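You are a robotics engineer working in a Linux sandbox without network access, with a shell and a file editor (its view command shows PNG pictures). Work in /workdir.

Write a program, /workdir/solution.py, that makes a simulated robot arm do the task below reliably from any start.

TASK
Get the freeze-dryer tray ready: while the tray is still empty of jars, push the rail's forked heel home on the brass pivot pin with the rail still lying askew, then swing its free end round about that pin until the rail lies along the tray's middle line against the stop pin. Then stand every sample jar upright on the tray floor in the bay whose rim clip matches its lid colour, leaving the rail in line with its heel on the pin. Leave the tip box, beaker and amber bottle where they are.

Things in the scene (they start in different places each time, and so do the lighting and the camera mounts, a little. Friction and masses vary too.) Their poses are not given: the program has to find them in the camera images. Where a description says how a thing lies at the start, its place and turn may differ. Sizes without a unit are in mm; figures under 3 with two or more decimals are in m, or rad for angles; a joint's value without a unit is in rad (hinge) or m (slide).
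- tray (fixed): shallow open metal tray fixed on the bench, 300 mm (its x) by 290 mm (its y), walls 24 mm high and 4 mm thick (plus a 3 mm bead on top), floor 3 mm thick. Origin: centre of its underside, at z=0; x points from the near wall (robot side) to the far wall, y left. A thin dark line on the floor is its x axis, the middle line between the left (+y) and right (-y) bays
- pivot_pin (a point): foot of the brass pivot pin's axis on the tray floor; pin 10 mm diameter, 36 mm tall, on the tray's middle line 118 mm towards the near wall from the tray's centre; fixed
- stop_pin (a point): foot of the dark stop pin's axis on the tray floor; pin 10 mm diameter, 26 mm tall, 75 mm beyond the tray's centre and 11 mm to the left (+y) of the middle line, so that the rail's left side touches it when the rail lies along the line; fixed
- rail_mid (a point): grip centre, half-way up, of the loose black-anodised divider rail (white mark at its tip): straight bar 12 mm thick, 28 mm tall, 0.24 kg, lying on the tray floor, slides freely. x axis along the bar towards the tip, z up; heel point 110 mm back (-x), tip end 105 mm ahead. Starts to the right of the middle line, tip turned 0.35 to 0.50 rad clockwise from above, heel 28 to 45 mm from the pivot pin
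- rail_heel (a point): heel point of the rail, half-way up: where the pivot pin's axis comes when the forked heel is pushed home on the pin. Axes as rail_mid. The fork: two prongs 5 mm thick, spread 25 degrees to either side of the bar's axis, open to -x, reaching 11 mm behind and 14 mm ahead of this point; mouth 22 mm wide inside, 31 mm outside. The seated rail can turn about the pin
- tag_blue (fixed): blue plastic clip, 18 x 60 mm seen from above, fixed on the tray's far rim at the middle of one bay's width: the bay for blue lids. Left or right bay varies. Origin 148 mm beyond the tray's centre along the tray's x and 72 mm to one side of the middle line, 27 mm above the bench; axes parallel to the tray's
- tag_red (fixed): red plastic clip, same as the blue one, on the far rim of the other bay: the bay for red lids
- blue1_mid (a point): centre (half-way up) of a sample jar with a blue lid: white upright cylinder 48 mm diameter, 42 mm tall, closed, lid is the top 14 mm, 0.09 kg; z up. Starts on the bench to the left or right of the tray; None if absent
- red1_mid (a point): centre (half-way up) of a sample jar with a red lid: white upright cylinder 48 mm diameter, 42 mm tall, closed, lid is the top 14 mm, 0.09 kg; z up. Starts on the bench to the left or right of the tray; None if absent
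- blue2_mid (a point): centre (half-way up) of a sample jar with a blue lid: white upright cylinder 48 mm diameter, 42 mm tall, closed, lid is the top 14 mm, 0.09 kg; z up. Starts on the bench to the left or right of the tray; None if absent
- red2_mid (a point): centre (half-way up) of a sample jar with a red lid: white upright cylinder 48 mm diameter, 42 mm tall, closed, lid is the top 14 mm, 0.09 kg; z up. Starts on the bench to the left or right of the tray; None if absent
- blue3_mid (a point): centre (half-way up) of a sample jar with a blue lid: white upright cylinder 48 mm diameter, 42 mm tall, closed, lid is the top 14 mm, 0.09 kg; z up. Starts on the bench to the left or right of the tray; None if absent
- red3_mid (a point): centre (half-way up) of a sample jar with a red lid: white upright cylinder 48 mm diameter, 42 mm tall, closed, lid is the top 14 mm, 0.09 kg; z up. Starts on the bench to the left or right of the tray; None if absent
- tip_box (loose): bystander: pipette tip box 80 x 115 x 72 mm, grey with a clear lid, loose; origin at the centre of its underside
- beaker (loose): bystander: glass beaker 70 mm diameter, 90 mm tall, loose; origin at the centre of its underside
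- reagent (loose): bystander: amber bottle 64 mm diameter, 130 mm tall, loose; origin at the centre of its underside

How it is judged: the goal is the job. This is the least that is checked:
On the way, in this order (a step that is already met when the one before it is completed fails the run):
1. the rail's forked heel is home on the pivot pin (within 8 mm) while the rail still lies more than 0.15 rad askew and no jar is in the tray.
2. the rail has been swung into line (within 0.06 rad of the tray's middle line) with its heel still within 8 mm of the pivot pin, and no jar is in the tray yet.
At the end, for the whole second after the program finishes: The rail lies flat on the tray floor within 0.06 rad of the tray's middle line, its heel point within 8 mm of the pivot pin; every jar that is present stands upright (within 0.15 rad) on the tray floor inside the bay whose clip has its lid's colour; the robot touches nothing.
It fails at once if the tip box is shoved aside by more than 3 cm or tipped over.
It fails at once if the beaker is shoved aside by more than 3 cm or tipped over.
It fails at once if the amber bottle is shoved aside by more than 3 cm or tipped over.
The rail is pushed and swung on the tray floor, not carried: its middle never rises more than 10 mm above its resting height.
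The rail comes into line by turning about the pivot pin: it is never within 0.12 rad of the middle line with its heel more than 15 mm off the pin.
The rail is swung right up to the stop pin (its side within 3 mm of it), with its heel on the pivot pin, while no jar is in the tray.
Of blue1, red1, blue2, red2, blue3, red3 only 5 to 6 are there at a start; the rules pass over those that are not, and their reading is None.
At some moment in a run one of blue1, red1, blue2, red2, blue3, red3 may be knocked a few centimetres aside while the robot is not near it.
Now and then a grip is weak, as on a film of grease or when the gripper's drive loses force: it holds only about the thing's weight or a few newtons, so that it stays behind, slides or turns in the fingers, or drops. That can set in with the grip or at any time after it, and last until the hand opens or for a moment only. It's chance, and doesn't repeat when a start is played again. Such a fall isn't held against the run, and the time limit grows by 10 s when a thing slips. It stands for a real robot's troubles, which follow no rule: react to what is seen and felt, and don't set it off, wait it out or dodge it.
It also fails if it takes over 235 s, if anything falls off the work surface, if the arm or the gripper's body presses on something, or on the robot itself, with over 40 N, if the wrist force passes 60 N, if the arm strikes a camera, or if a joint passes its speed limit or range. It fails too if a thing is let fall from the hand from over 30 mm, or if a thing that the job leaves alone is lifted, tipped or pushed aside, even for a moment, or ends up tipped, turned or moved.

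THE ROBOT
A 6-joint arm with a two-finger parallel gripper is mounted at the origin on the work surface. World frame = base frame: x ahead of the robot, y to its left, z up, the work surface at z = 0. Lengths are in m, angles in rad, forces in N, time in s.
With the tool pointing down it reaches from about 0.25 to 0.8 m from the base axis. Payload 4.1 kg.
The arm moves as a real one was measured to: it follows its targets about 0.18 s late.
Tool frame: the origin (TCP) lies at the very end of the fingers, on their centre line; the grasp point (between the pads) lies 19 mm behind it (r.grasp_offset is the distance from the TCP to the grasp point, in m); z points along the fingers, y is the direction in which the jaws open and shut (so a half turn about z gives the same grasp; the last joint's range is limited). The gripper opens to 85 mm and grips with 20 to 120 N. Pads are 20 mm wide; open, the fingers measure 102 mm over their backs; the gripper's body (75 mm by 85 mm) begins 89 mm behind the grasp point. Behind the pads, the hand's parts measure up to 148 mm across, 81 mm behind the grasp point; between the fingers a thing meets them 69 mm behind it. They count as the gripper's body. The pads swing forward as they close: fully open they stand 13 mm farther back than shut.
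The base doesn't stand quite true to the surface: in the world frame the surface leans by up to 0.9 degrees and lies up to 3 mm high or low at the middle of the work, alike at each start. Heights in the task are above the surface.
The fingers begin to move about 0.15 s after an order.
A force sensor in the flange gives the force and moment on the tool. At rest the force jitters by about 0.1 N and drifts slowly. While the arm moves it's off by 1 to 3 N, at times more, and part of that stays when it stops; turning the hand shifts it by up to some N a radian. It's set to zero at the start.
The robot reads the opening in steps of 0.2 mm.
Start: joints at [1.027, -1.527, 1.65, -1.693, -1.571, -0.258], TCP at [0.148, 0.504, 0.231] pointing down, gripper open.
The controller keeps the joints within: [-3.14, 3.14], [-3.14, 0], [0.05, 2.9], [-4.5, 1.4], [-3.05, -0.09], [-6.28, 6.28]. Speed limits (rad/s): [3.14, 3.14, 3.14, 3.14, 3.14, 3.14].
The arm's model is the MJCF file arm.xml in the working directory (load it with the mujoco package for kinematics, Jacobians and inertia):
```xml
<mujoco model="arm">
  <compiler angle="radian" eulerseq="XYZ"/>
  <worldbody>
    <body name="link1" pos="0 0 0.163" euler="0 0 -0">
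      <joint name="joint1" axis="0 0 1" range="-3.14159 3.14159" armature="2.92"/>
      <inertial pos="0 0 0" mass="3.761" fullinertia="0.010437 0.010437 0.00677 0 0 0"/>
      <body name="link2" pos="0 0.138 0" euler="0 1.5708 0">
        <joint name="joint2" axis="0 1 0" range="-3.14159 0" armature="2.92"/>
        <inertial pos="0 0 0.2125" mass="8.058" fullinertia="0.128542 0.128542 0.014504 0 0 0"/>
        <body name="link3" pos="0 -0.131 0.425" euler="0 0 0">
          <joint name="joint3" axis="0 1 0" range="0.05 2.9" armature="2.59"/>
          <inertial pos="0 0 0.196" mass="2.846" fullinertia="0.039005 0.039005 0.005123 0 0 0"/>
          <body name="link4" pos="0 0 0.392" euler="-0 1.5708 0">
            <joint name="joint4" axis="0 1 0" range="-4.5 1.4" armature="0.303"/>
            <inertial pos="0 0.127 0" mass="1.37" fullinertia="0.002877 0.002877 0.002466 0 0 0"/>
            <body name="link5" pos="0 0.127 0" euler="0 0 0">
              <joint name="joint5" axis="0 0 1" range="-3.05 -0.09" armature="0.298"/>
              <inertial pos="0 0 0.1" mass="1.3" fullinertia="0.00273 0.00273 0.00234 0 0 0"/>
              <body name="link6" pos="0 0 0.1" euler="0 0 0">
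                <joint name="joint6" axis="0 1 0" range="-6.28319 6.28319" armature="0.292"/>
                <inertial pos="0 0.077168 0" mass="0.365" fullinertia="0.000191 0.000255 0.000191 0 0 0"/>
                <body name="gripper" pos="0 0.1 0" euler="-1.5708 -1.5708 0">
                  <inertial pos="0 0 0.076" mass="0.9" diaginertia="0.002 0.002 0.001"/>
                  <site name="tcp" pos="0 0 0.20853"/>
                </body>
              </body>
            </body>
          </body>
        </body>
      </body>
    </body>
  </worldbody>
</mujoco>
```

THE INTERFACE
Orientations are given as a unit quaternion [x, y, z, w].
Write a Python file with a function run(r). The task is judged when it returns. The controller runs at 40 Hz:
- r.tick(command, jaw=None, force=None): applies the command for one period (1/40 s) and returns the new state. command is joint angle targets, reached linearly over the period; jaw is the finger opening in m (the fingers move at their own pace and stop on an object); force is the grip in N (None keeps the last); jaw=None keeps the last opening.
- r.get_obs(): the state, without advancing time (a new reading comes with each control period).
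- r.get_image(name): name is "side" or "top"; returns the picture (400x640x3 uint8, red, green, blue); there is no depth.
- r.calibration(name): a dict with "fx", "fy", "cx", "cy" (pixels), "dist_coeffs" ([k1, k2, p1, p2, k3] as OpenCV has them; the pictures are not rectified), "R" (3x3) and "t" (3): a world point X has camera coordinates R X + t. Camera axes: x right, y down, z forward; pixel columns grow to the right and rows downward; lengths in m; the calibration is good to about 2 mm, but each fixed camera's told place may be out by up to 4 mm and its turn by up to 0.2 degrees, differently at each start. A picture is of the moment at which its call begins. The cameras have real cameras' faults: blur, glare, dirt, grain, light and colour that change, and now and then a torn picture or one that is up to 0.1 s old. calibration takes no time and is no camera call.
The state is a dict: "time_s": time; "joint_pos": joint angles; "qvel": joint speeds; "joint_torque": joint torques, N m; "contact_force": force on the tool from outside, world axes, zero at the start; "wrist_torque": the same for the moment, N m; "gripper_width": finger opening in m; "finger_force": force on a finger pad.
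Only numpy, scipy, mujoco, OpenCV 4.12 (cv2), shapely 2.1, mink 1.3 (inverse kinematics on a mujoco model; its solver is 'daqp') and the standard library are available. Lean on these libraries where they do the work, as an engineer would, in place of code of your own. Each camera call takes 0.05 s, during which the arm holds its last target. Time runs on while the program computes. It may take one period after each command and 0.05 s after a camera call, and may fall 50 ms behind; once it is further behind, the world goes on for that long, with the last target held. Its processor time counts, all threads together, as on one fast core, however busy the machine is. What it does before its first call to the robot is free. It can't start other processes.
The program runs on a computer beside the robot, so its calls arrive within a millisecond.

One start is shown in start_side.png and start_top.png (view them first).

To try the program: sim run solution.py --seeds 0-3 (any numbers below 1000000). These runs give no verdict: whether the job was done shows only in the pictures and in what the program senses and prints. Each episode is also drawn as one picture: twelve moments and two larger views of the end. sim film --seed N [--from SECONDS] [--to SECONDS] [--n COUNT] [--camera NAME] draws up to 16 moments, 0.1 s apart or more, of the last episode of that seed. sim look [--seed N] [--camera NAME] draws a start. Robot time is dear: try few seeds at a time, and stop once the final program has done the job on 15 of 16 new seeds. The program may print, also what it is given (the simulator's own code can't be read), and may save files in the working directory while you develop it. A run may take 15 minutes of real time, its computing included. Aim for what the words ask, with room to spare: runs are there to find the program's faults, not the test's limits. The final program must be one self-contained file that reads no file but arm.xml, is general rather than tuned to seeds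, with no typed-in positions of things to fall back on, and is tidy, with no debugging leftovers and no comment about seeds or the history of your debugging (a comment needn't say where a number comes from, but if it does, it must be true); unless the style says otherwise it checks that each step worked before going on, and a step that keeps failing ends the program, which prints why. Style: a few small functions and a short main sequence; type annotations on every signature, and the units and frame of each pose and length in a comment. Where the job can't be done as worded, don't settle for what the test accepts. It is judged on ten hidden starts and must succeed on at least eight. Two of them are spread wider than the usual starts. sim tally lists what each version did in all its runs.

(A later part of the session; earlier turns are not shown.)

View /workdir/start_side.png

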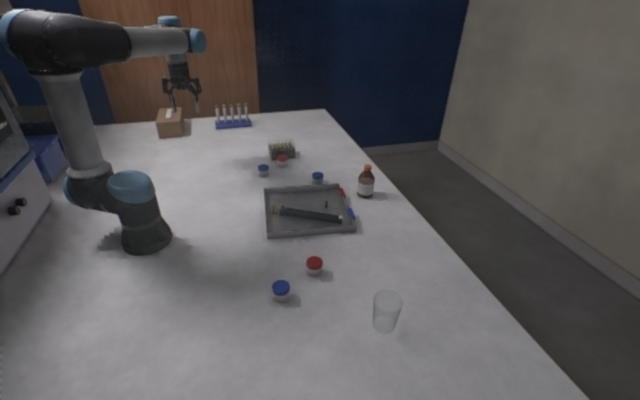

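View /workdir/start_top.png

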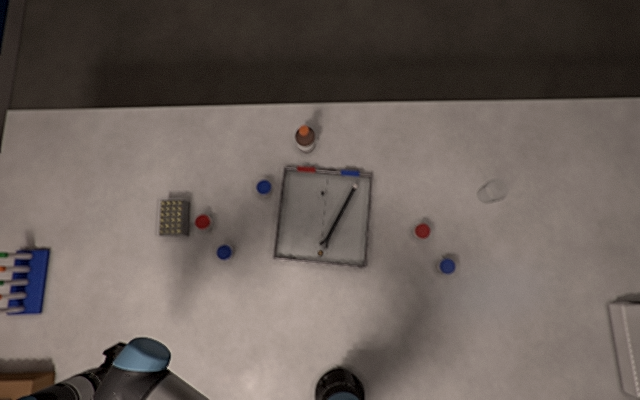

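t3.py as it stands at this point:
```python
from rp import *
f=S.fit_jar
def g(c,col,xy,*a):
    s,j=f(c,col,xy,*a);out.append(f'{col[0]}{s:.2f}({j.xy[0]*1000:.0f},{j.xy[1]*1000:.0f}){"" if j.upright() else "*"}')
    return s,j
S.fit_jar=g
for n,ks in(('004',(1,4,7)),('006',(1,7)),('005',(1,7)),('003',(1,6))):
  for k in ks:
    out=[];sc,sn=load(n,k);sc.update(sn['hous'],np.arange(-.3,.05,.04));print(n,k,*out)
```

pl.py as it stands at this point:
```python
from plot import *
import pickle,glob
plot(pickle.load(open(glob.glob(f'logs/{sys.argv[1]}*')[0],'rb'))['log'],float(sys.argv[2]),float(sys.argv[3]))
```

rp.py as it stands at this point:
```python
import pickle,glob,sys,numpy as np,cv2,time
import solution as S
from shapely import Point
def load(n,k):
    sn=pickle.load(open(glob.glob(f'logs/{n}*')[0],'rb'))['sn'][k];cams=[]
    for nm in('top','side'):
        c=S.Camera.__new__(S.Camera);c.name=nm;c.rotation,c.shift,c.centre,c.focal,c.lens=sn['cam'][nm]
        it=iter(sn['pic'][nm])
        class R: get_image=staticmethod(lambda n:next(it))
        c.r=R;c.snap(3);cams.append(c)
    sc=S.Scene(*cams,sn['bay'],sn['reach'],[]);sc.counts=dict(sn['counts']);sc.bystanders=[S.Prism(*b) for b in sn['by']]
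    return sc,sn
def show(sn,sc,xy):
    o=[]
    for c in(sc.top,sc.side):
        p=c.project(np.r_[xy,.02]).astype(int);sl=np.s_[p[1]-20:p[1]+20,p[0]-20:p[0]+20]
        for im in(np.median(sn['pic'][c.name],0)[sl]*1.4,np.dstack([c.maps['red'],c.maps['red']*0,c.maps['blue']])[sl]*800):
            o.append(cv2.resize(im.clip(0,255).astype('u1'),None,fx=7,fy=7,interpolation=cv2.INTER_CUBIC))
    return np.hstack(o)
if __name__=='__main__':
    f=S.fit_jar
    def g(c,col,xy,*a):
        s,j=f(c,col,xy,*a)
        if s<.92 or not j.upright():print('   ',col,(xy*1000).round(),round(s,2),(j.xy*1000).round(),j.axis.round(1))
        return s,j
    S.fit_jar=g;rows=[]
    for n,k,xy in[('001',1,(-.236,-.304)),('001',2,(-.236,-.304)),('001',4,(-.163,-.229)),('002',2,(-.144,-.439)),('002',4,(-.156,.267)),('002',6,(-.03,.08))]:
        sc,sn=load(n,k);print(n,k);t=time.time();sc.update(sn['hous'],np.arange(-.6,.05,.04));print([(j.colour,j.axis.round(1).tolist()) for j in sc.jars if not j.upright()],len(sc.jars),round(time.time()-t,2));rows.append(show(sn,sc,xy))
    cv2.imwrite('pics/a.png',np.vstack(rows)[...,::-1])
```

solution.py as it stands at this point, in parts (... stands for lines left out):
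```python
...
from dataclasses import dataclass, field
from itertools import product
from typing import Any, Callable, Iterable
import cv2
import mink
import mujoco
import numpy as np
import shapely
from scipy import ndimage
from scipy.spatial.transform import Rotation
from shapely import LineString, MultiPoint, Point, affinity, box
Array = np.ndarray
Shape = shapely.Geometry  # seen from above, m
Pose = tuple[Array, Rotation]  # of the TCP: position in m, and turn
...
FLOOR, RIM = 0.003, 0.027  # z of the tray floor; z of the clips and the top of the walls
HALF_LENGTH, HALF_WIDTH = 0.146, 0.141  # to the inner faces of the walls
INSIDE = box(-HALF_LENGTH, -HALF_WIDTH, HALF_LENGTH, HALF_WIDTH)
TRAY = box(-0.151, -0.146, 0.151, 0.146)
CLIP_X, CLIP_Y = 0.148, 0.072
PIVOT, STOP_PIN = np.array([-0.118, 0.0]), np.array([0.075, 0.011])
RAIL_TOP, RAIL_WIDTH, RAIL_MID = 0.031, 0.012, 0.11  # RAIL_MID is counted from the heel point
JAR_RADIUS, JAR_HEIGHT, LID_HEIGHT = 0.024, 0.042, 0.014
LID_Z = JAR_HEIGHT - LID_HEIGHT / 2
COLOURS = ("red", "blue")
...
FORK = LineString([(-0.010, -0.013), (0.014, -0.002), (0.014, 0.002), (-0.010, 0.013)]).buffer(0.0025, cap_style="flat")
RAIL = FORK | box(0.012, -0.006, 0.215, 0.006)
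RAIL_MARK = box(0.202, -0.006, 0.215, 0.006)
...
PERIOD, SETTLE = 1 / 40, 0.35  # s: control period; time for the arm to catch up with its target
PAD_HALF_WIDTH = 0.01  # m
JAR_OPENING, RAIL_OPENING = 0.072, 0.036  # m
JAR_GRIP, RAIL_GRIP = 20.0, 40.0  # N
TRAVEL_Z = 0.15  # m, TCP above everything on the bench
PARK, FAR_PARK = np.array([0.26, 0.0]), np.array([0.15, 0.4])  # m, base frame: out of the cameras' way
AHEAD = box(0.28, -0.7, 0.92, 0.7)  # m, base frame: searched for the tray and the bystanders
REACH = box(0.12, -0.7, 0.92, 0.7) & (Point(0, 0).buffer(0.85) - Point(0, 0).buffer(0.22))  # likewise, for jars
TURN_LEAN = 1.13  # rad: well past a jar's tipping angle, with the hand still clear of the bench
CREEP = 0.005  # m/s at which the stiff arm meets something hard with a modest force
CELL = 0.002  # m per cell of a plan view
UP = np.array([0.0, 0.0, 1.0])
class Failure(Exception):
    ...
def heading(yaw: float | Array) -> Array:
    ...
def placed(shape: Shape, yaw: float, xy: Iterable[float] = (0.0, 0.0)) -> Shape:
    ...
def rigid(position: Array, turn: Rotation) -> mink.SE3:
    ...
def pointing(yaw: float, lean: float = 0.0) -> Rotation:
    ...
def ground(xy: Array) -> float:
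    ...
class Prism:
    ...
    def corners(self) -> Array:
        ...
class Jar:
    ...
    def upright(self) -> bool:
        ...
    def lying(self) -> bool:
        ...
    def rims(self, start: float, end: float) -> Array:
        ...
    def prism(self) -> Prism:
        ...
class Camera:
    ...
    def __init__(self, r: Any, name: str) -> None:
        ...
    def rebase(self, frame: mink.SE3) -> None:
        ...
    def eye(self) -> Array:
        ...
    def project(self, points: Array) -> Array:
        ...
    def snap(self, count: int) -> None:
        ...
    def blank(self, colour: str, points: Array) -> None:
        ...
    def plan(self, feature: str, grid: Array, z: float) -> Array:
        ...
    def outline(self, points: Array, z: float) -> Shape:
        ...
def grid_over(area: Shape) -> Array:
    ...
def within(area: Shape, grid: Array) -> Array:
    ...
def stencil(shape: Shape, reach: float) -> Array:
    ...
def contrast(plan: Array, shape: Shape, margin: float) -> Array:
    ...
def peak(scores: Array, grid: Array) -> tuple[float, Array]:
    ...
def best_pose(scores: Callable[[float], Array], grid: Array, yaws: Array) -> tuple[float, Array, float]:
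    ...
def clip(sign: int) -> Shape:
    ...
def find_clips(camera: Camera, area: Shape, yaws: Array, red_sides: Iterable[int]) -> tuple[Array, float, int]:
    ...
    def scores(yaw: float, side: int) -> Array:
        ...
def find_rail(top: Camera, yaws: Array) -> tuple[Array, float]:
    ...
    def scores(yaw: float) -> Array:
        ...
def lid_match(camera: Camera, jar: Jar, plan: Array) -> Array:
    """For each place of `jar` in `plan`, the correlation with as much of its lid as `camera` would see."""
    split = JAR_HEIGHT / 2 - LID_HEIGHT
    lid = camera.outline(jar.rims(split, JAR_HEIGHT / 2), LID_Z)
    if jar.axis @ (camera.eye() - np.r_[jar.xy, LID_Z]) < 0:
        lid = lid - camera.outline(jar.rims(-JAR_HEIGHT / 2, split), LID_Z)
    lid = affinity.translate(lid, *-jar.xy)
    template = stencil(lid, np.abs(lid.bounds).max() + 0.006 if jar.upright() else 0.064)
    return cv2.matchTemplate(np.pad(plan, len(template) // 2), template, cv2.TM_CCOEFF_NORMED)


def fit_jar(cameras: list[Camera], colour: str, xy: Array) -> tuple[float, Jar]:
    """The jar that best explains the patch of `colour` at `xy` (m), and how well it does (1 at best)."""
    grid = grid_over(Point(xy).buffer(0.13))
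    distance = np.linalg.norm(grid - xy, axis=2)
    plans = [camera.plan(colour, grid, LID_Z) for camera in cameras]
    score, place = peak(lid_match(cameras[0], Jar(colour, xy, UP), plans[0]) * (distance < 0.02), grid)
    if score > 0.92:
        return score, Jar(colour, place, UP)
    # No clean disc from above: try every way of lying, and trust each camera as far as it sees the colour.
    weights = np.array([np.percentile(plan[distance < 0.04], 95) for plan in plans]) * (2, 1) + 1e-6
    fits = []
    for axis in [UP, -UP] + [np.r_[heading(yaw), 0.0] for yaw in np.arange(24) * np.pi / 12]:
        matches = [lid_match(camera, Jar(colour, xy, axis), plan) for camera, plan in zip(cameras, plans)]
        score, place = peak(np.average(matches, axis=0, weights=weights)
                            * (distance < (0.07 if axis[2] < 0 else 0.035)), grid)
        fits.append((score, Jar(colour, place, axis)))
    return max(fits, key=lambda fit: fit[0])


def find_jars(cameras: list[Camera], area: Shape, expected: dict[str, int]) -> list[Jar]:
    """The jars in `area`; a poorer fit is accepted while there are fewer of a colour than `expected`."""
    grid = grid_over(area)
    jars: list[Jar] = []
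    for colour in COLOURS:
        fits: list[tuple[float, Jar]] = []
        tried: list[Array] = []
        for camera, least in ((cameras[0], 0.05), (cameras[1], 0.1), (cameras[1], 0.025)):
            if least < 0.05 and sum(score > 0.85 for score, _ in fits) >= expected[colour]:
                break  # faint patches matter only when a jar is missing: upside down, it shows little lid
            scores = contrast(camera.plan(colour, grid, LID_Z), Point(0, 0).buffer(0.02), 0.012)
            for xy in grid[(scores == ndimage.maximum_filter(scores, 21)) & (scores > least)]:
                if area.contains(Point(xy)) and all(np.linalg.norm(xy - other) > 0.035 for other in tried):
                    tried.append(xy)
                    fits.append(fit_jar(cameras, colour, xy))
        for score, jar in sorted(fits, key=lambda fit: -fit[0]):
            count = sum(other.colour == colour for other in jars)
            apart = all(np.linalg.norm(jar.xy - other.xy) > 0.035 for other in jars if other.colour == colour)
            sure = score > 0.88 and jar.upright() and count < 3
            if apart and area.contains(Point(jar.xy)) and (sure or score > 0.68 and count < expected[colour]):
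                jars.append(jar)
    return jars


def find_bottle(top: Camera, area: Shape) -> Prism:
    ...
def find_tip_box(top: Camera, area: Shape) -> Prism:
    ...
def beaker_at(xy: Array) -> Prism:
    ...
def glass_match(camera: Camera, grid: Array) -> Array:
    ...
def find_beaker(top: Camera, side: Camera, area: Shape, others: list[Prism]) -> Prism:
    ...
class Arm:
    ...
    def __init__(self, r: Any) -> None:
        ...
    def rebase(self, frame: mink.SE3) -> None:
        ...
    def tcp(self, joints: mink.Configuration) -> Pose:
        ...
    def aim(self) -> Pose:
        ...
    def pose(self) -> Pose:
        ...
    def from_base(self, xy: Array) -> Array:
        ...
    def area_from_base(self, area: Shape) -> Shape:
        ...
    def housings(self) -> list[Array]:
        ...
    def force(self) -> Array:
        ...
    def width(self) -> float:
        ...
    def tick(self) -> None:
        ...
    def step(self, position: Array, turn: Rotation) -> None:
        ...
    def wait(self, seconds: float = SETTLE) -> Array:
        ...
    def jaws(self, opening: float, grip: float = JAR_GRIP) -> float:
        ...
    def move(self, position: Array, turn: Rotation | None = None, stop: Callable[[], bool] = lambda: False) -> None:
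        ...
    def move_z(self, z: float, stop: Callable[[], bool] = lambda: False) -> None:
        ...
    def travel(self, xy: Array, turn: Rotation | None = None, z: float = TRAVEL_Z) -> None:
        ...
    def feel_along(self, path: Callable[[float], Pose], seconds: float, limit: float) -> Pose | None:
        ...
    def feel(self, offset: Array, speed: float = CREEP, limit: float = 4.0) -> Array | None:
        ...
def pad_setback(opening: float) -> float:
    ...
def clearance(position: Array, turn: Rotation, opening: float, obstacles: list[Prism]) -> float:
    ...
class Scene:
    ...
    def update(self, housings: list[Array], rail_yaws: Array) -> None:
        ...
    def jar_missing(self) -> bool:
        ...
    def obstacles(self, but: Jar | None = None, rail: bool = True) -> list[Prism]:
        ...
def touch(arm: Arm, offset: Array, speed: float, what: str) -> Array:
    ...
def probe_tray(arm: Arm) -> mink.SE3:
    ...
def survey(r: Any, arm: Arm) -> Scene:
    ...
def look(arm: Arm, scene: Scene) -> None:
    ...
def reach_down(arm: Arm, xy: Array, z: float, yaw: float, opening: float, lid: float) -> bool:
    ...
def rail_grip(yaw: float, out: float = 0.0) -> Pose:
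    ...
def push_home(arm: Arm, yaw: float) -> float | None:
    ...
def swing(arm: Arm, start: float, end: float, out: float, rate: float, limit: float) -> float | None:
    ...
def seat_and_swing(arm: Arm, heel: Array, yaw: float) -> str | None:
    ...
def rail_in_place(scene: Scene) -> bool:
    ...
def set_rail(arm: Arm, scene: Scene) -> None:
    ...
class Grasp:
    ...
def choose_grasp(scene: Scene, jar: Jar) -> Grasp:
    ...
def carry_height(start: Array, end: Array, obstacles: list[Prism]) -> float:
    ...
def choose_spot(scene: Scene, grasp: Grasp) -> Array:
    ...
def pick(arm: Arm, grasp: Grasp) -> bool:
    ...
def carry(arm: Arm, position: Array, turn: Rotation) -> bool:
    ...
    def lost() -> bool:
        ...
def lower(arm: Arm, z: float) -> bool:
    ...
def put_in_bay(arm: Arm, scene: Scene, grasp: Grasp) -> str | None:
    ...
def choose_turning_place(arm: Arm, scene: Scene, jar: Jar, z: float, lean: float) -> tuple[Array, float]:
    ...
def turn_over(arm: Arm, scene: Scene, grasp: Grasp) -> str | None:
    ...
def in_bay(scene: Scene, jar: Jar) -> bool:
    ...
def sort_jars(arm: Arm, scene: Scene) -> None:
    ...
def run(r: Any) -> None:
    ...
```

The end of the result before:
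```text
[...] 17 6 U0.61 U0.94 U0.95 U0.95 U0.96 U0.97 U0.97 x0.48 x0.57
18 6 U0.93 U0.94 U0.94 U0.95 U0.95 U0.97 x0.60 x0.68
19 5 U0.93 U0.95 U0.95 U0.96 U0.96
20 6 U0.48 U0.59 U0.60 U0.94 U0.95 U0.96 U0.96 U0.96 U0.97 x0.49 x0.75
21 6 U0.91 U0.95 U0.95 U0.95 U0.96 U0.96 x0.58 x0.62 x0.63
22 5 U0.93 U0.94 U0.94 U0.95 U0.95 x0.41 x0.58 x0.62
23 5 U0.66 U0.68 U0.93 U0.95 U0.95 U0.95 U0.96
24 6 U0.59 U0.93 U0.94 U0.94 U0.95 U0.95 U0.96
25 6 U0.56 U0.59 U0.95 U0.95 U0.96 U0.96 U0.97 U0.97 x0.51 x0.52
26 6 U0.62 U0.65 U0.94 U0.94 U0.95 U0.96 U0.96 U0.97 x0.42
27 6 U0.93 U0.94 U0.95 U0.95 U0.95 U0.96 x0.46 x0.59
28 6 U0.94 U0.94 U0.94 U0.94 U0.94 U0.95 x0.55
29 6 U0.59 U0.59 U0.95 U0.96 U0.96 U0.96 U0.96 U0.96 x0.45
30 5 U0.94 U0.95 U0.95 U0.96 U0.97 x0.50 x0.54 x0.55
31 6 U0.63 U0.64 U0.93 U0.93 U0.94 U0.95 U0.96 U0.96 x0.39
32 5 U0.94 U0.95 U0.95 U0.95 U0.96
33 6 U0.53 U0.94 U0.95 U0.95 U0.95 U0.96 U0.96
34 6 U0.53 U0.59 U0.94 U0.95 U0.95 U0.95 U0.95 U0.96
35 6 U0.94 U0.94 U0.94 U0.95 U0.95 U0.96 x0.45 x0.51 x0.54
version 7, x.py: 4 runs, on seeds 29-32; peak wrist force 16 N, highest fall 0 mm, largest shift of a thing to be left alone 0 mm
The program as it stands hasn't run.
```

```bash
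cd /workdir; python3 - <<'E'
s=open('solution.py').read()
def rep(a,b,n=1):
    global s
    assert s.count(a)==n,(a,s.count(a)); s=s.replace(a,b)
rep('''    template = stencil(lid, np.abs(lid.bounds).max() + 0.006 if jar.upright() else 0.064)
    return cv2.matchTemplate(np.pad(plan, len(template) // 2), template, cv2.TM_CCOEFF_NORMED)
''','''    window = lid.buffer(0.008 if jar.upright() else 0.016)  # narrow, so that a neighbour's lid hardly counts
    template, mask = (stencil(shape, np.abs(window.bounds).max()) for shape in (lid, window))
    dither = 0.002 * (np.indices(plan.shape).sum(axis=0) % 2).astype(np.float32)  # keeps blank parts defined
    return cv2.matchTemplate(np.pad(plan + dither, len(template) // 2, "reflect"), template,
                             cv2.TM_CCOEFF_NORMED, mask=mask.round())
''')
rep("score > 0.92:","score > 0.86:");rep("score > 0.88 and","score > 0.84 and");rep("score > 0.68","score > 0.72")
open('solution.py','w').write(s)
E
python3 t3.py; python3 off2.py; python3 rp.py
```

```text
004 1 r0.92(11,-350) r0.92(-37,-260) r0.94(-147,487) b0.93(-123,-259) b0.94(-19,344) b0.93(13,399)
004 4 r0.92(11,-350) r0.95(-96,75) r0.94(-147,487) b0.93(-0,-75) b0.94(97,-75) b0.93(13,399)
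004 7 r0.95(-96,75) r0.94(-0,75) r0.94(95,75) b0.94(-95,-75) b0.93(0,-75) b0.94(98,-75)
006 1 r0.95(-174,-521) r0.93(3,300) b0.96(-55,-523) b0.95(-3,223) b0.94(84,258)
006 7 r0.95(0,-75) r0.93(95,-74) b0.95(-95,75) b0.94(-1,76) b0.94(96,76)
005 1 r0.93(-129,-454) r0.93(56,-292) r0.93(-127,362) b0.93(73,-422) b0.94(-26,258) b0.95(-216,264)
005 7 r0.90(1,76) r0.90(-95,76) r0.94(95,76) b0.95(-95,-74) b0.95(-0,-75) b0.96(95,-74)
003 1 r0.95(45,264) r0.94(33,357) b0.93(-34,-359) b0.93(25,-254) b0.91(68,-221)
003 6 r0.94(-96,-76) r0.93(-0,-76) b0.97(-97,75) b0.95(-0,74) b0.95(96,75)
0 5 U0.91 U0.92 U0.94 U0.95 U0.95
1 6 U0.92 U0.92 U0.93 U0.93 U0.94 U0.94 x0.68
2 6 U0.89 U0.91 U0.93 U0.94 U0.94 U0.94 x0.55 x0.60 x0.61 x0.73
3 5 U0.94 U0.94 U0.94 U0.94 U0.94 x0.61 x0.63 x0.64 x0.65
4 6 U0.93 U0.93 U0.94 U0.95 U0.95 U0.95
5 5 U0.91 U0.91 U0.91 U0.92 U0.92
6 5 U0.92 U0.92 U0.93 U0.94 U0.94 x0.63 x0.64
7 5 U0.93 U0.93 U0.94 U0.94 U0.94 x0.70 x0.70 x0.70
8 5 U0.92 U0.92 U0.93 U0.93 U0.93 x0.66 x0.74
9 5 U0.93 U0.94 U0.94 U0.94 U0.95 x0.71 x0.78
10 5 U0.92 U0.94 U0.94 U0.94 U0.94 x0.54
11 6 U0.66 U0.91 U0.93 U0.94 U0.94 U0.94 U0.95 x0.66
12 6 U0.93 U0.94 U0.95 U0.95 U0.96 U0.96 x0.56 x0.57 x0.59 x0.65
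13 6 U0.93 U0.94 U0.95 U0.95 U0.95 U0.96 x0.69 x0.71
14 6 U0.94 U0.94 U0.94 U0.94 U0.95 U0.95 x0.63 x0.68
15 6 U0.93 U0.94 U0.94 U0.95 U0.95 U0.97 x0.62 x0.63 x0.68
16 5 U0.93 U0.94 U0.94 U0.95 U0.96 x0.61 x0.69
17 6 U0.93 U0.93 U0.94 U0.95 U0.96 U0.97 x0.60 x0.64 x0.70
18 6 U0.92 U0.92 U0.93 U0.94 U0.94 U0.96 x0.73 x0.78
19 5 U0.91 U0.94 U0.94 U0.95 U0.95
20 6 U0.64 U0.93 U0.94 U0.95 U0.95 U0.95 U0.96 x0.56 x0.64 x0.66 x0.72
21 6 U0.87 U0.93 U0.94 U0.94 U0.94 U0.95 x0.64 x0.70 x0.73
22 5 U0.91 U0.92 U0.93 U0.94 U0.94 x0.67 x0.68 x0.70
23 5 U0.65 U0.66 U0.92 U0.93 U0.93 U0.94 U0.95
24 6 U0.91 U0.92 U0.92 U0.94 U0.94 U0.95 x0.75
25 6 U0.94 U0.94 U0.95 U0.95 U0.96 U0.96 x0.55 x0.57 x0.61 x0.64
26 6 U0.68 U0.93 U0.93 U0.93 U0.94 U0.95 U0.95 x0.58 x0.62
27 6 U0.92 U0.93 U0.94 U0.94 U0.94 U0.95 x0.61 x0.68
28 6 U0.92 U0.93 U0.93 U0.93 U0.93 U0.94 x0.71
29 6 U0.55 U0.63 U0.94 U0.95 U0.95 U0.95 U0.95 U0.95 x0.61
30 5 U0.92 U0.94 U0.94 U0.94 U0.96 x0.61 x0.64 x0.70
31 6 U0.61 U0.92 U0.92 U0.93 U0.93 U0.94 U0.95 x0.53 x0.67
32 5 U0.93 U0.94 U0.94 U0.94 U0.94
33 6 U0.93 U0.93 U0.94 U0.94 U0.94 U0.95 x0.72
34 6 U0.93 U0.93 U0.94 U0.94 U0.94 U0.94 x0.66 x0.67
35 6 U0.93 U0.93 U0.93 U0.93 U0.93 U0.95 x0.52 x0.65 x0.70
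001 1
    blue [-244. -316.] 0.94 [-236. -303.] [-0.5 -0.9  0. ]
    blue [-988.  348.] 0.62 [-1015.   367.] [1.  0.3 0. ]
    blue [-1016.   402.] 0.72 [-1027.   388.] [1.  0.3 0. ]
[('blue', [-0.5, -0.9, 0.0])] 6 2.13
001 2
    blue [-988.  348.] 0.62 [-1015.   367.] [1.  0.3 0. ]
    blue [-1014.   398.] 0.72 [-1029.   391.] [1.  0.3 0. ]
    blue [-1036.   440.] 0.73 [-1036.   407.] [1.  0.3 0. ]
    blue [-240. -358.] 0.87 [-242. -311.] [-0. -0. -1.]
    blue [  82. -126.] 0.41 [ 115. -128.] [1. 0. 0.]
    blue [-76. -50.] 0.46 [-58.  -3.] [-0. -0. -1.]
    blue [-128.  104.] 0.56 [-126.   99.] [-1.  0.  0.]
    blue [122. 106.] 0.63 [131. 131.] [-0.5 -0.9  0. ]
    blue [-1020.   112.] 0.63 [-998.  136.] [-0.9  0.5  0. ]
    blue [-1112.   256.] 0.59 [-1076.   235.] [-0. -0. -1.]
    blue [-1118.   352.] 0.5 [-1131.   383.] [0. 0. 1.]
    blue [-342.  388.] 0.76 [-359.  417.] [1.  0.3 0. ]
    blue [-1138.   402.] 0.51 [-1133.   389.] [0. 0. 1.]
    blue [-346.  436.] 0.85 [-332.  445.] [-1.  -0.3  0. ]
    blue [-998.  490.] 0.44 [-1028.   473.] [-1.  0.  0.]
    blue [-436.  576.] 0.66 [-439.  591.] [0. 0. 1.]
    blue [-380.  596.] 0.72 [-374.  627.] [-1.  -0.3  0. ]
    blue [-396.  634.] 0.72 [-374.  627.] [-1.  -0.3  0. ]
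[('blue', [-0.0, -0.0, -1.0])] 6 8.31
001 4
    red [-164. -238.] 0.84 [-160. -185.] [-0. -0. -1.]
    red [-740.  500.] 0.56 [-757.  496.] [1. 0. 0.]
    blue [-988.  348.] 0.62 [-1015.   367.] [1.  0.3 0. ]
    blue [-1016.   402.] 0.73 [-1029.   391.] [1.  0.3 0. ]
    blue [-240. -358.] 0.88 [-242. -311.] [-0. -0. -1.]
    blue [-78. -50.] 0.48 [-84. -83.] [0.3 1.  0. ]
    blue [118. 102.] 0.63 [124. 131.] [-0. -1.  0.]
    blue [-130.  106.] 0.54 [-132.  104.] [0. 0. 1.]
    blue [-1018.   112.] 0.68 [-999.  138.] [-0.9  0.5  0. ]
    blue [-1112.   256.] 0.58 [-1076.   234.] [-0. -0. -1.]
    blue [-320.  256.] 0.73 [-337.  262.] [1. 0. 0.]
    blue [-342.  400.] 0.82 [-360.  429.] [1.  0.3 0. ]
    blue [-1138.   404.] 0.52 [-1132.   387.] [0. 0. 1.]
    blue [-346.  446.] 0.86 [-332.  445.] [-1.  -0.3  0. ]
    blue [-998.  482.] 0.56 [-1028.   465.] [-0.5 -0.9  0. ]
    blue [-438.  578.] 0.66 [-439.  593.] [0. 0. 1.]
    blue [-380.  588.] 0.71 [-374.  621.] [-1.  -0.3  0. ]
    blue [-396.  634.] 0.73 [-375.  626.] [-1.  -0.3  0. ]
[('red', [-0.0, -0.0, -1.0]), ('blue', [-0.0, -0.0, -1.0])] 6 8.43
002 2
    red [-51. 443.] 0.66 [-46. 462.] [-0. -1.  0.]
    red [-351.  425.] 0.65 [-353.  444.] [-0. -1.  0.]
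    blue [ -29. -487.] 0.91 [ -29. -486.] [0. 0. 1.]
    blue [-1137.   233.] 0.54 [-1193.   219.] [-0. -0. -1.]
    blue [-1093.   465.] 0.85 [-1118.   475.] [0.9 0.5 0. ]
    blue [-869. -241.] 0.58 [-848. -216.] [-1.   0.3  0. ]
    blue [-911.   73.] 0.55 [-931.   73.] [1. 0. 0.]
    blue [-1107.    85.] 0.37 [-1120.   116.] [-0.7  0.7  0. ]
    blue [-1139.   149.] 0.55 [-1150.   121.] [-0.5  0.9  0. ]
    blue [-983.  305.] 0.6 [-992.  325.] [0. 0. 1.]
    blue [-1143.   327.] 0.47 [-1126.   356.] [-0.9  0.5  0. ]
    blue [-991.  401.] 0.64 [-1008.   372.] [-0.3 -1.   0. ]
    blue [-1003.   445.] 0.43 [-1006.   435.] [0. 0. 1.]
    blue [-475.  563.] 0.47 [-472.  596.] [-0.7 -0.7  0. ]
    blue [-459.  645.] 0.72 [-486.  627.] [0. 0. 1.]
    blue [-495.  647.] 0.72 [-486.  627.] [0. 0. 1.]
[] 5 6.88
002 4
    red [-167.  277.] 0.89 [-156.  268.] [-0.7  0.7  0. ]
    blue [ -29. -487.] 0.91 [ -29. -486.] [0. 0. 1.]
    blue [-1139.   239.] 0.55 [-1112.   227.] [-0.9  0.5  0. ]
    blue [-1071.   433.] 0.75 [-1077.   465.] [-0.9 -0.5  0. ]
    blue [-869. -255.] 0.6 [-842. -274.] [-1.   0.3  0. ]
    blue [-893.  -21.] 0.61 [-866.  -40.] [-0.9  0.5  0. ]
    blue [-1109.    95.] 0.4 [-1068.   132.] [-0. -0. -1.]
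    blue [-1143.   149.] 0.49 [-1152.   126.] [-0.5  0.9  0. ]
    blue [-985.  303.] 0.6 [-1014.   320.] [1.  0.3 0. ]
    blue [-1143.   335.] 0.5 [-1124.   346.] [-0.9  0.5  0. ]
    blue [-1007.   343.] 0.74 [-1027.   346.] [1.  0.3 0. ]
    blue [-1151.   373.] 0.51 [-1133.   384.] [-1.   0.3  0. ]
    blue [-483.  593.] 0.73 [-486.  625.] [0. 0. 1.]
    blue [-457.  643.] 0.74 [-483.  648.] [-0.5 -0.9  0. ]
    blue [-495.  649.] 0.73 [-483.  647.] [-0.5 -0.9  0. ]
[('red', [-0.7, 0.7, 0.0]), ('blue', [-0.9, -0.5, 0.0])] 5 6.11
002 6
    red [-43.  69.] 0.83 [-30.  77.] [-0.9 -0.5  0. ]
    red [-51. 443.] 0.64 [-48. 462.] [-0. -1.  0.]
    red [-361.  435.] 0.69 [-367.  468.] [ 0.7 -0.7  0. ]
    red [-341.  639.] 0.59 [-342.  619.] [0. 0. 1.]
    red [ -17. -517.] 0.57 [ -24. -484.] [ 0.9 -0.5  0. ]
    red [-141. -489.] 0.84 [-147. -447.] [-0. -0. -1.]
    red [ 133. -337.] 0.48 [ 126. -304.] [1. 0. 0.]
    red [ 113. -175.] 0.41 [ 117. -156.] [0. 1. 0.]
    red [-131.   31.] 0.48 [-126.   47.] [-1.  -0.3  0. ]
    red [-1001.    79.] 0.53 [-984.   95.] [-1.   0.3  0. ]
    red [117.  79.] 0.52 [102.  53.] [0.5 0.9 0. ]
    red [-97.  97.] 0.46 [-93. 161.] [-0. -0. -1.]
    red [-321.  213.] 0.61 [-305.  242.] [-0.9  0.5  0. ]
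    red [-331.  251.] 0.63 [-316.  252.] [-0.9 -0.5  0. ]
    red [-335.  327.] 0.48 [-338.  332.] [0. 0. 1.]
    red [ 15. 401.] 0.56 [ 13. 468.] [-0. -0. -1.]
    red [-345.  485.] 0.71 [-357.  479.] [-0. -1.  0.]
    red [-407.  561.] 0.5 [-402.  574.] [0. 0. 1.]
    red [-397.  647.] 0.51 [-372.  600.] [-0. -0. -1.]
    blue [ -29. -487.] 0.91 [ -29. -486.] [0. 0. 1.]
    blue [-1137.   233.] 0.58 [-1111.   230.] [-0.9  0.5  0. ]
    blue [-1063.   421.] 0.75 [-1070.   454.] [-0.7 -0.7  0. ]
    blue [-867. -279.] 0.61 [-839. -293.] [-1.   0.3  0. ]
    blue [-867. -233.] 0.55 [-847. -222.] [-1.   0.3  0. ]
    blue [-907.   73.] 0.57 [-934.   92.] [1. 0. 0.]
    blue [-1143.   161.] 0.5 [-1156.   130.] [-0.5  0.9  0. ]
    blue [-983.  305.] 0.59 [-1008.   326.] [1. 0. 0.]
    blue [-1143.   337.] 0.46 [-1190.   306.] [-0. -0. -1.]
    blue [-997.  415.] 0.55 [-1014.   386.] [-0.5 -0.9  0. ]
    blue [-1023.   467.] 0.48 [-1043.   475.] [1. 0. 0.]
    blue [-475.  559.] 0.49 [-471.  592.] [-0.7 -0.7  0. ]
    blue [-485.  597.] 0.75 [-486.  626.] [0. 0. 1.]
    blue [-459.  643.] 0.74 [-485.  626.] [0. 0. 1.]
    blue [-495.  649.] 0.75 [-485.  626.] [0. 0. 1.]
[('red', [-0.0, -0.0, -1.0])] 5 12.88
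```

```bash
cd /workdir; python3 - <<'E'
s=open('solution.py').read()
a=s.index("    window = lid.buffer(");b=s.index("def fit_jar")
s=s[:a]+'''    reach = np.abs(lid.bounds).max() + 0.008 if jar.upright() else 0.064
    # Round a standing jar's lid only a narrow border counts, because a neighbour's lid may be touching it.
    mask = stencil(lid.buffer(0.008), reach).round() if jar.upright() else None
    dither = 0.002 * (np.indices(plan.shape).sum(axis=0) % 2).astype(np.float32)  # keeps blank parts defined
    return cv2.matchTemplate(np.pad(plan + dither, round(reach / CELL), "reflect"), stencil(lid, reach),
                             cv2.TM_CCOEFF_NORMED, mask=mask)


'''+s[b:]
s=s.replace("score > 0.72","score > 0.76")
open('solution.py','w').write(s)
E
sed -i "s/sn\['reach'\],/sn['reach']\&S.box(-.4,-.7,.4,.7),/" rp.py; python3 rp.py | grep -v '^  '; python3 t3.py | tail -2;  python3 off2.py | awk '{printf "%s ",$2}'; cat solution.py hook.py > x.py; sed -i 's/^VERB=True/VERB=True/' x.py; sim run x.py --seeds 100-103
```

```text
001 1
[('blue', [-0.5, -0.9, 0.0])] 6 0.78
001 2
[('blue', [-0.0, -0.0, -1.0])] 6 1.37
001 4
[('red', [-0.0, -0.0, -1.0]), ('blue', [-0.0, -0.0, -1.0])] 6 1.46
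002 2
[] 4 0.8
002 4
[('red', [-0.7, 0.7, 0.0])] 4 0.7
002 6
[('red', [-0.7, -0.7, 0.0])] 4 1.0
003 1 r0.95(46,264) r0.94(33,357) b0.93(-34,-359) b0.92(25,-254) b0.92(68,-221)
003 6 r0.95(-96,-76) r0.94(-0,-76) b0.96(-97,75) b0.95(-0,74) b0.95(96,75)
5 6 6 5 6 5 5 5 5 5 5 6 6 6 6 6 5 6 6 5 6 6 5 5 6 6 6 6 6 6 5 6 5 6 6 6 seed 100: ran (134.27 s, 7.88 s of it while the program computed)
  peaks (forces smoothed over 0.04 s; joint_speed as a share of its limit): {'wrist_N': 14.09, 'joint_speed': 0.48}
  printed:
    t25 rail [ 31.4 -13.9] -0.354 r99,-302 r-188,322 r3,330 b124,-399 b-112,-467 b2,235
     home -2.9 home -2.9 home -3.0 stop 0.006
    t47 rail [-1.4 -1.7] 0.01 r-187,321 r129,-285 r3,330 b124,-399 b-112,-467 b2,235
    t61 rail [-1.3 -1.5] 0.008 r130,-285 r-187,321 r3,331 b-95,75 b124,-399 b-112,-467
    t73 rail [-1.2 -1.4] 0.008 r-95,-75 r-187,322 r3,330 b-95,75 b124,-399 b-112,-467
    t88 rail [-1.3 -1.5] 0.008 r-95,-75 r95,-75 r3,330 b-95,75 b124,-399 b-112,-467
    t102 rail [-1.3 -1.5] 0.008 r-95,-75 r-0,-75 r95,-75 b-95,75 b124,-399 b-112,-467
    t117 rail [-1.4 -1.3] 0.008 r-95,-75 r95,-75 r-0,-75 b1,75 b-95,75 b-112,-467
    t132 rail [-1.1 -1.4] 0.008 r-95,-75 r95,-75 r-0,-75 b-95,75 b1,75 b96,75
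    done: the rail is in line and 6 jars stand in their bays
    log 010_460
seed 101: ran (118.87 s, 7.22 s of it while the program computed)
  peaks (forces smoothed over 0.04 s; joint_speed as a share of its limit): {'wrist_N': 29.8, 'joint_speed': 0.44}
  printed:
    t24 rail [27.3 -7.8] -0.446 r-204,-378 r-182,426 r35,-370 b-84,479 b59,317
     home 7.2 home -1.7 home -1.8 stop 0.0055
    t46 rail [-1.1  0.3] 0.008 r-242,-394 r35,-370 r-183,425 b59,317 b-84,479
    t60 rail [-1.2  0.3] 0.008 r-242,-394 r35,-370 r-183,425 b-95,-74 b-84,479
    t75 rail [-1.2  0.3] 0.008 r-242,-394 r93,76 r-183,425 b-95,-74 b-84,479
    t90 rail [-1.2  0.3] 0.008 r-1,76 r94,77 r-183,425 b-95,-74 b-84,479
    t101 rail [-1.2  0.3] 0.008 r-96,76 r94,76 r-0,76 b-95,-74 b-84,479
    t117 rail [-1.1  0.3] 0.008 r-96,76 r94,77 r-0,76 b-95,-74 b95,-74
    done: the rail is in line and 5 jars stand in their bays
    log 007_48
seed 102: ran (129.86 s, 7.73 s of it while the program computed)
  peaks (forces smoothed over 0.04 s; joint_speed as a share of its limit): {'wrist_N': 13.17, 'joint_speed': 0.45}
  printed:
    t23 rail [ 32.2 -10.3] -0.354 r-62,-526 r-36,299 r62,241 b-4,-443 b-180,-414 b-76,226
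     home -1.1 home -1.2 home -1.2 stop 0.0078
    t45 rail [ 0.5 -1. ] 0.004 r-62,-526 r-36,299 r93,272 b-4,-443 b-180,-414 b-76,226
    t59 rail [ 0.3 -1.3] 0.008 r-62,-526 r-36,300 r93,272 b-4,-443 b-180,-414 b96,-75
    t73 rail [ 0.3 -1.3] 0.008 r-62,-526 r-95,74 r-36,300 b-4,-443 b-180,-414 b96,-75
    t86 rail [ 0.3 -1.3] 0.008 r-62,-526 r-95,74 r95,74 b-4,-443 b-180,-414 b96,-75
    t99 rail [ 0.4 -1.3] 0.008 r-62,-526 r95,74 r-95,74 b-4,-443 b-1,-76 b96,-75
    t112 rail [ 0.4 -1.3] 0.008 r-62,-526 r-95,74 r95,74 b-96,-76 b-1,-76 b96,-75
    t128 rail [ 0.3 -1.3] 0.008 r95,74 r-95,74 r-1,74 b-96,-76 b96,-75 b-1,-76
    done: the rail is in line and 6 jars stand in their bays
    log 008_397
seed 103: ran (127.02 s, 12.4 s of it while the program computed)
  peaks (forces smoothed over 0.04 s; joint_speed as a share of its limit): {'wrist_N': 22.59, 'joint_speed': 0.4}
  printed:
    t22 rail [ 36.8 -19.7] -0.456 r-64,373 r-12,-200 r77,281 b79,-259 b-115,284
    t34 rail [ 29.6 -15.2] -0.458 r-64,373 r78,280 r-11,-201 b88,-299 b-115,284
    the rail ran into something
     home -1.5 home -1.6 home -1.7 stop 0.0049
    t55 rail [-0.1 -1.3] 0.008 r-64,373 r78,280 r-11,-200 b88,-299 b-115,284
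    t70 rail [ 0.  -1.3] 0.008 r97,-75 r-64,373 r78,280 b88,-299 b-115,284
    t84 rail [ 0.  -1.3] 0.008 r97,-75 r-64,373 r-96,-75 b88,-299 b-115,284
    t97 rail [ 0.  -1.3] 0.008 r97,-75 r-64,373 r-96,-75 b88,-299 b94,75
    t110 rail [ 0.  -1.3] 0.008 r97,-75 r-64,373 r-96,-75 b-94,75 b94,75
    t124 rail [-0.  -1.3] 0.008 r97,-75 r-2,-75 r-96,-75 b-94,75 b94,74
    done: the rail is in line and 5 jars stand in their bays
    log 009_415
seed 100 drawn, picture: /workdir/pics/film_48_100.png
seed 101 drawn, picture: /workdir/pics/film_48_101.png
seed 102 drawn, picture: /workdir/pics/film_48_102.png
seed 103 drawn, picture: /workdir/pics/film_48_103.png
4 run
```

```bash
cd /workdir; python3 pl.py 007 27 42; mv pics/p.png pics/q.png; python3 pl.py 009 26 52
```

View /workdir/pics/q.png

View /workdir/pics/p.png

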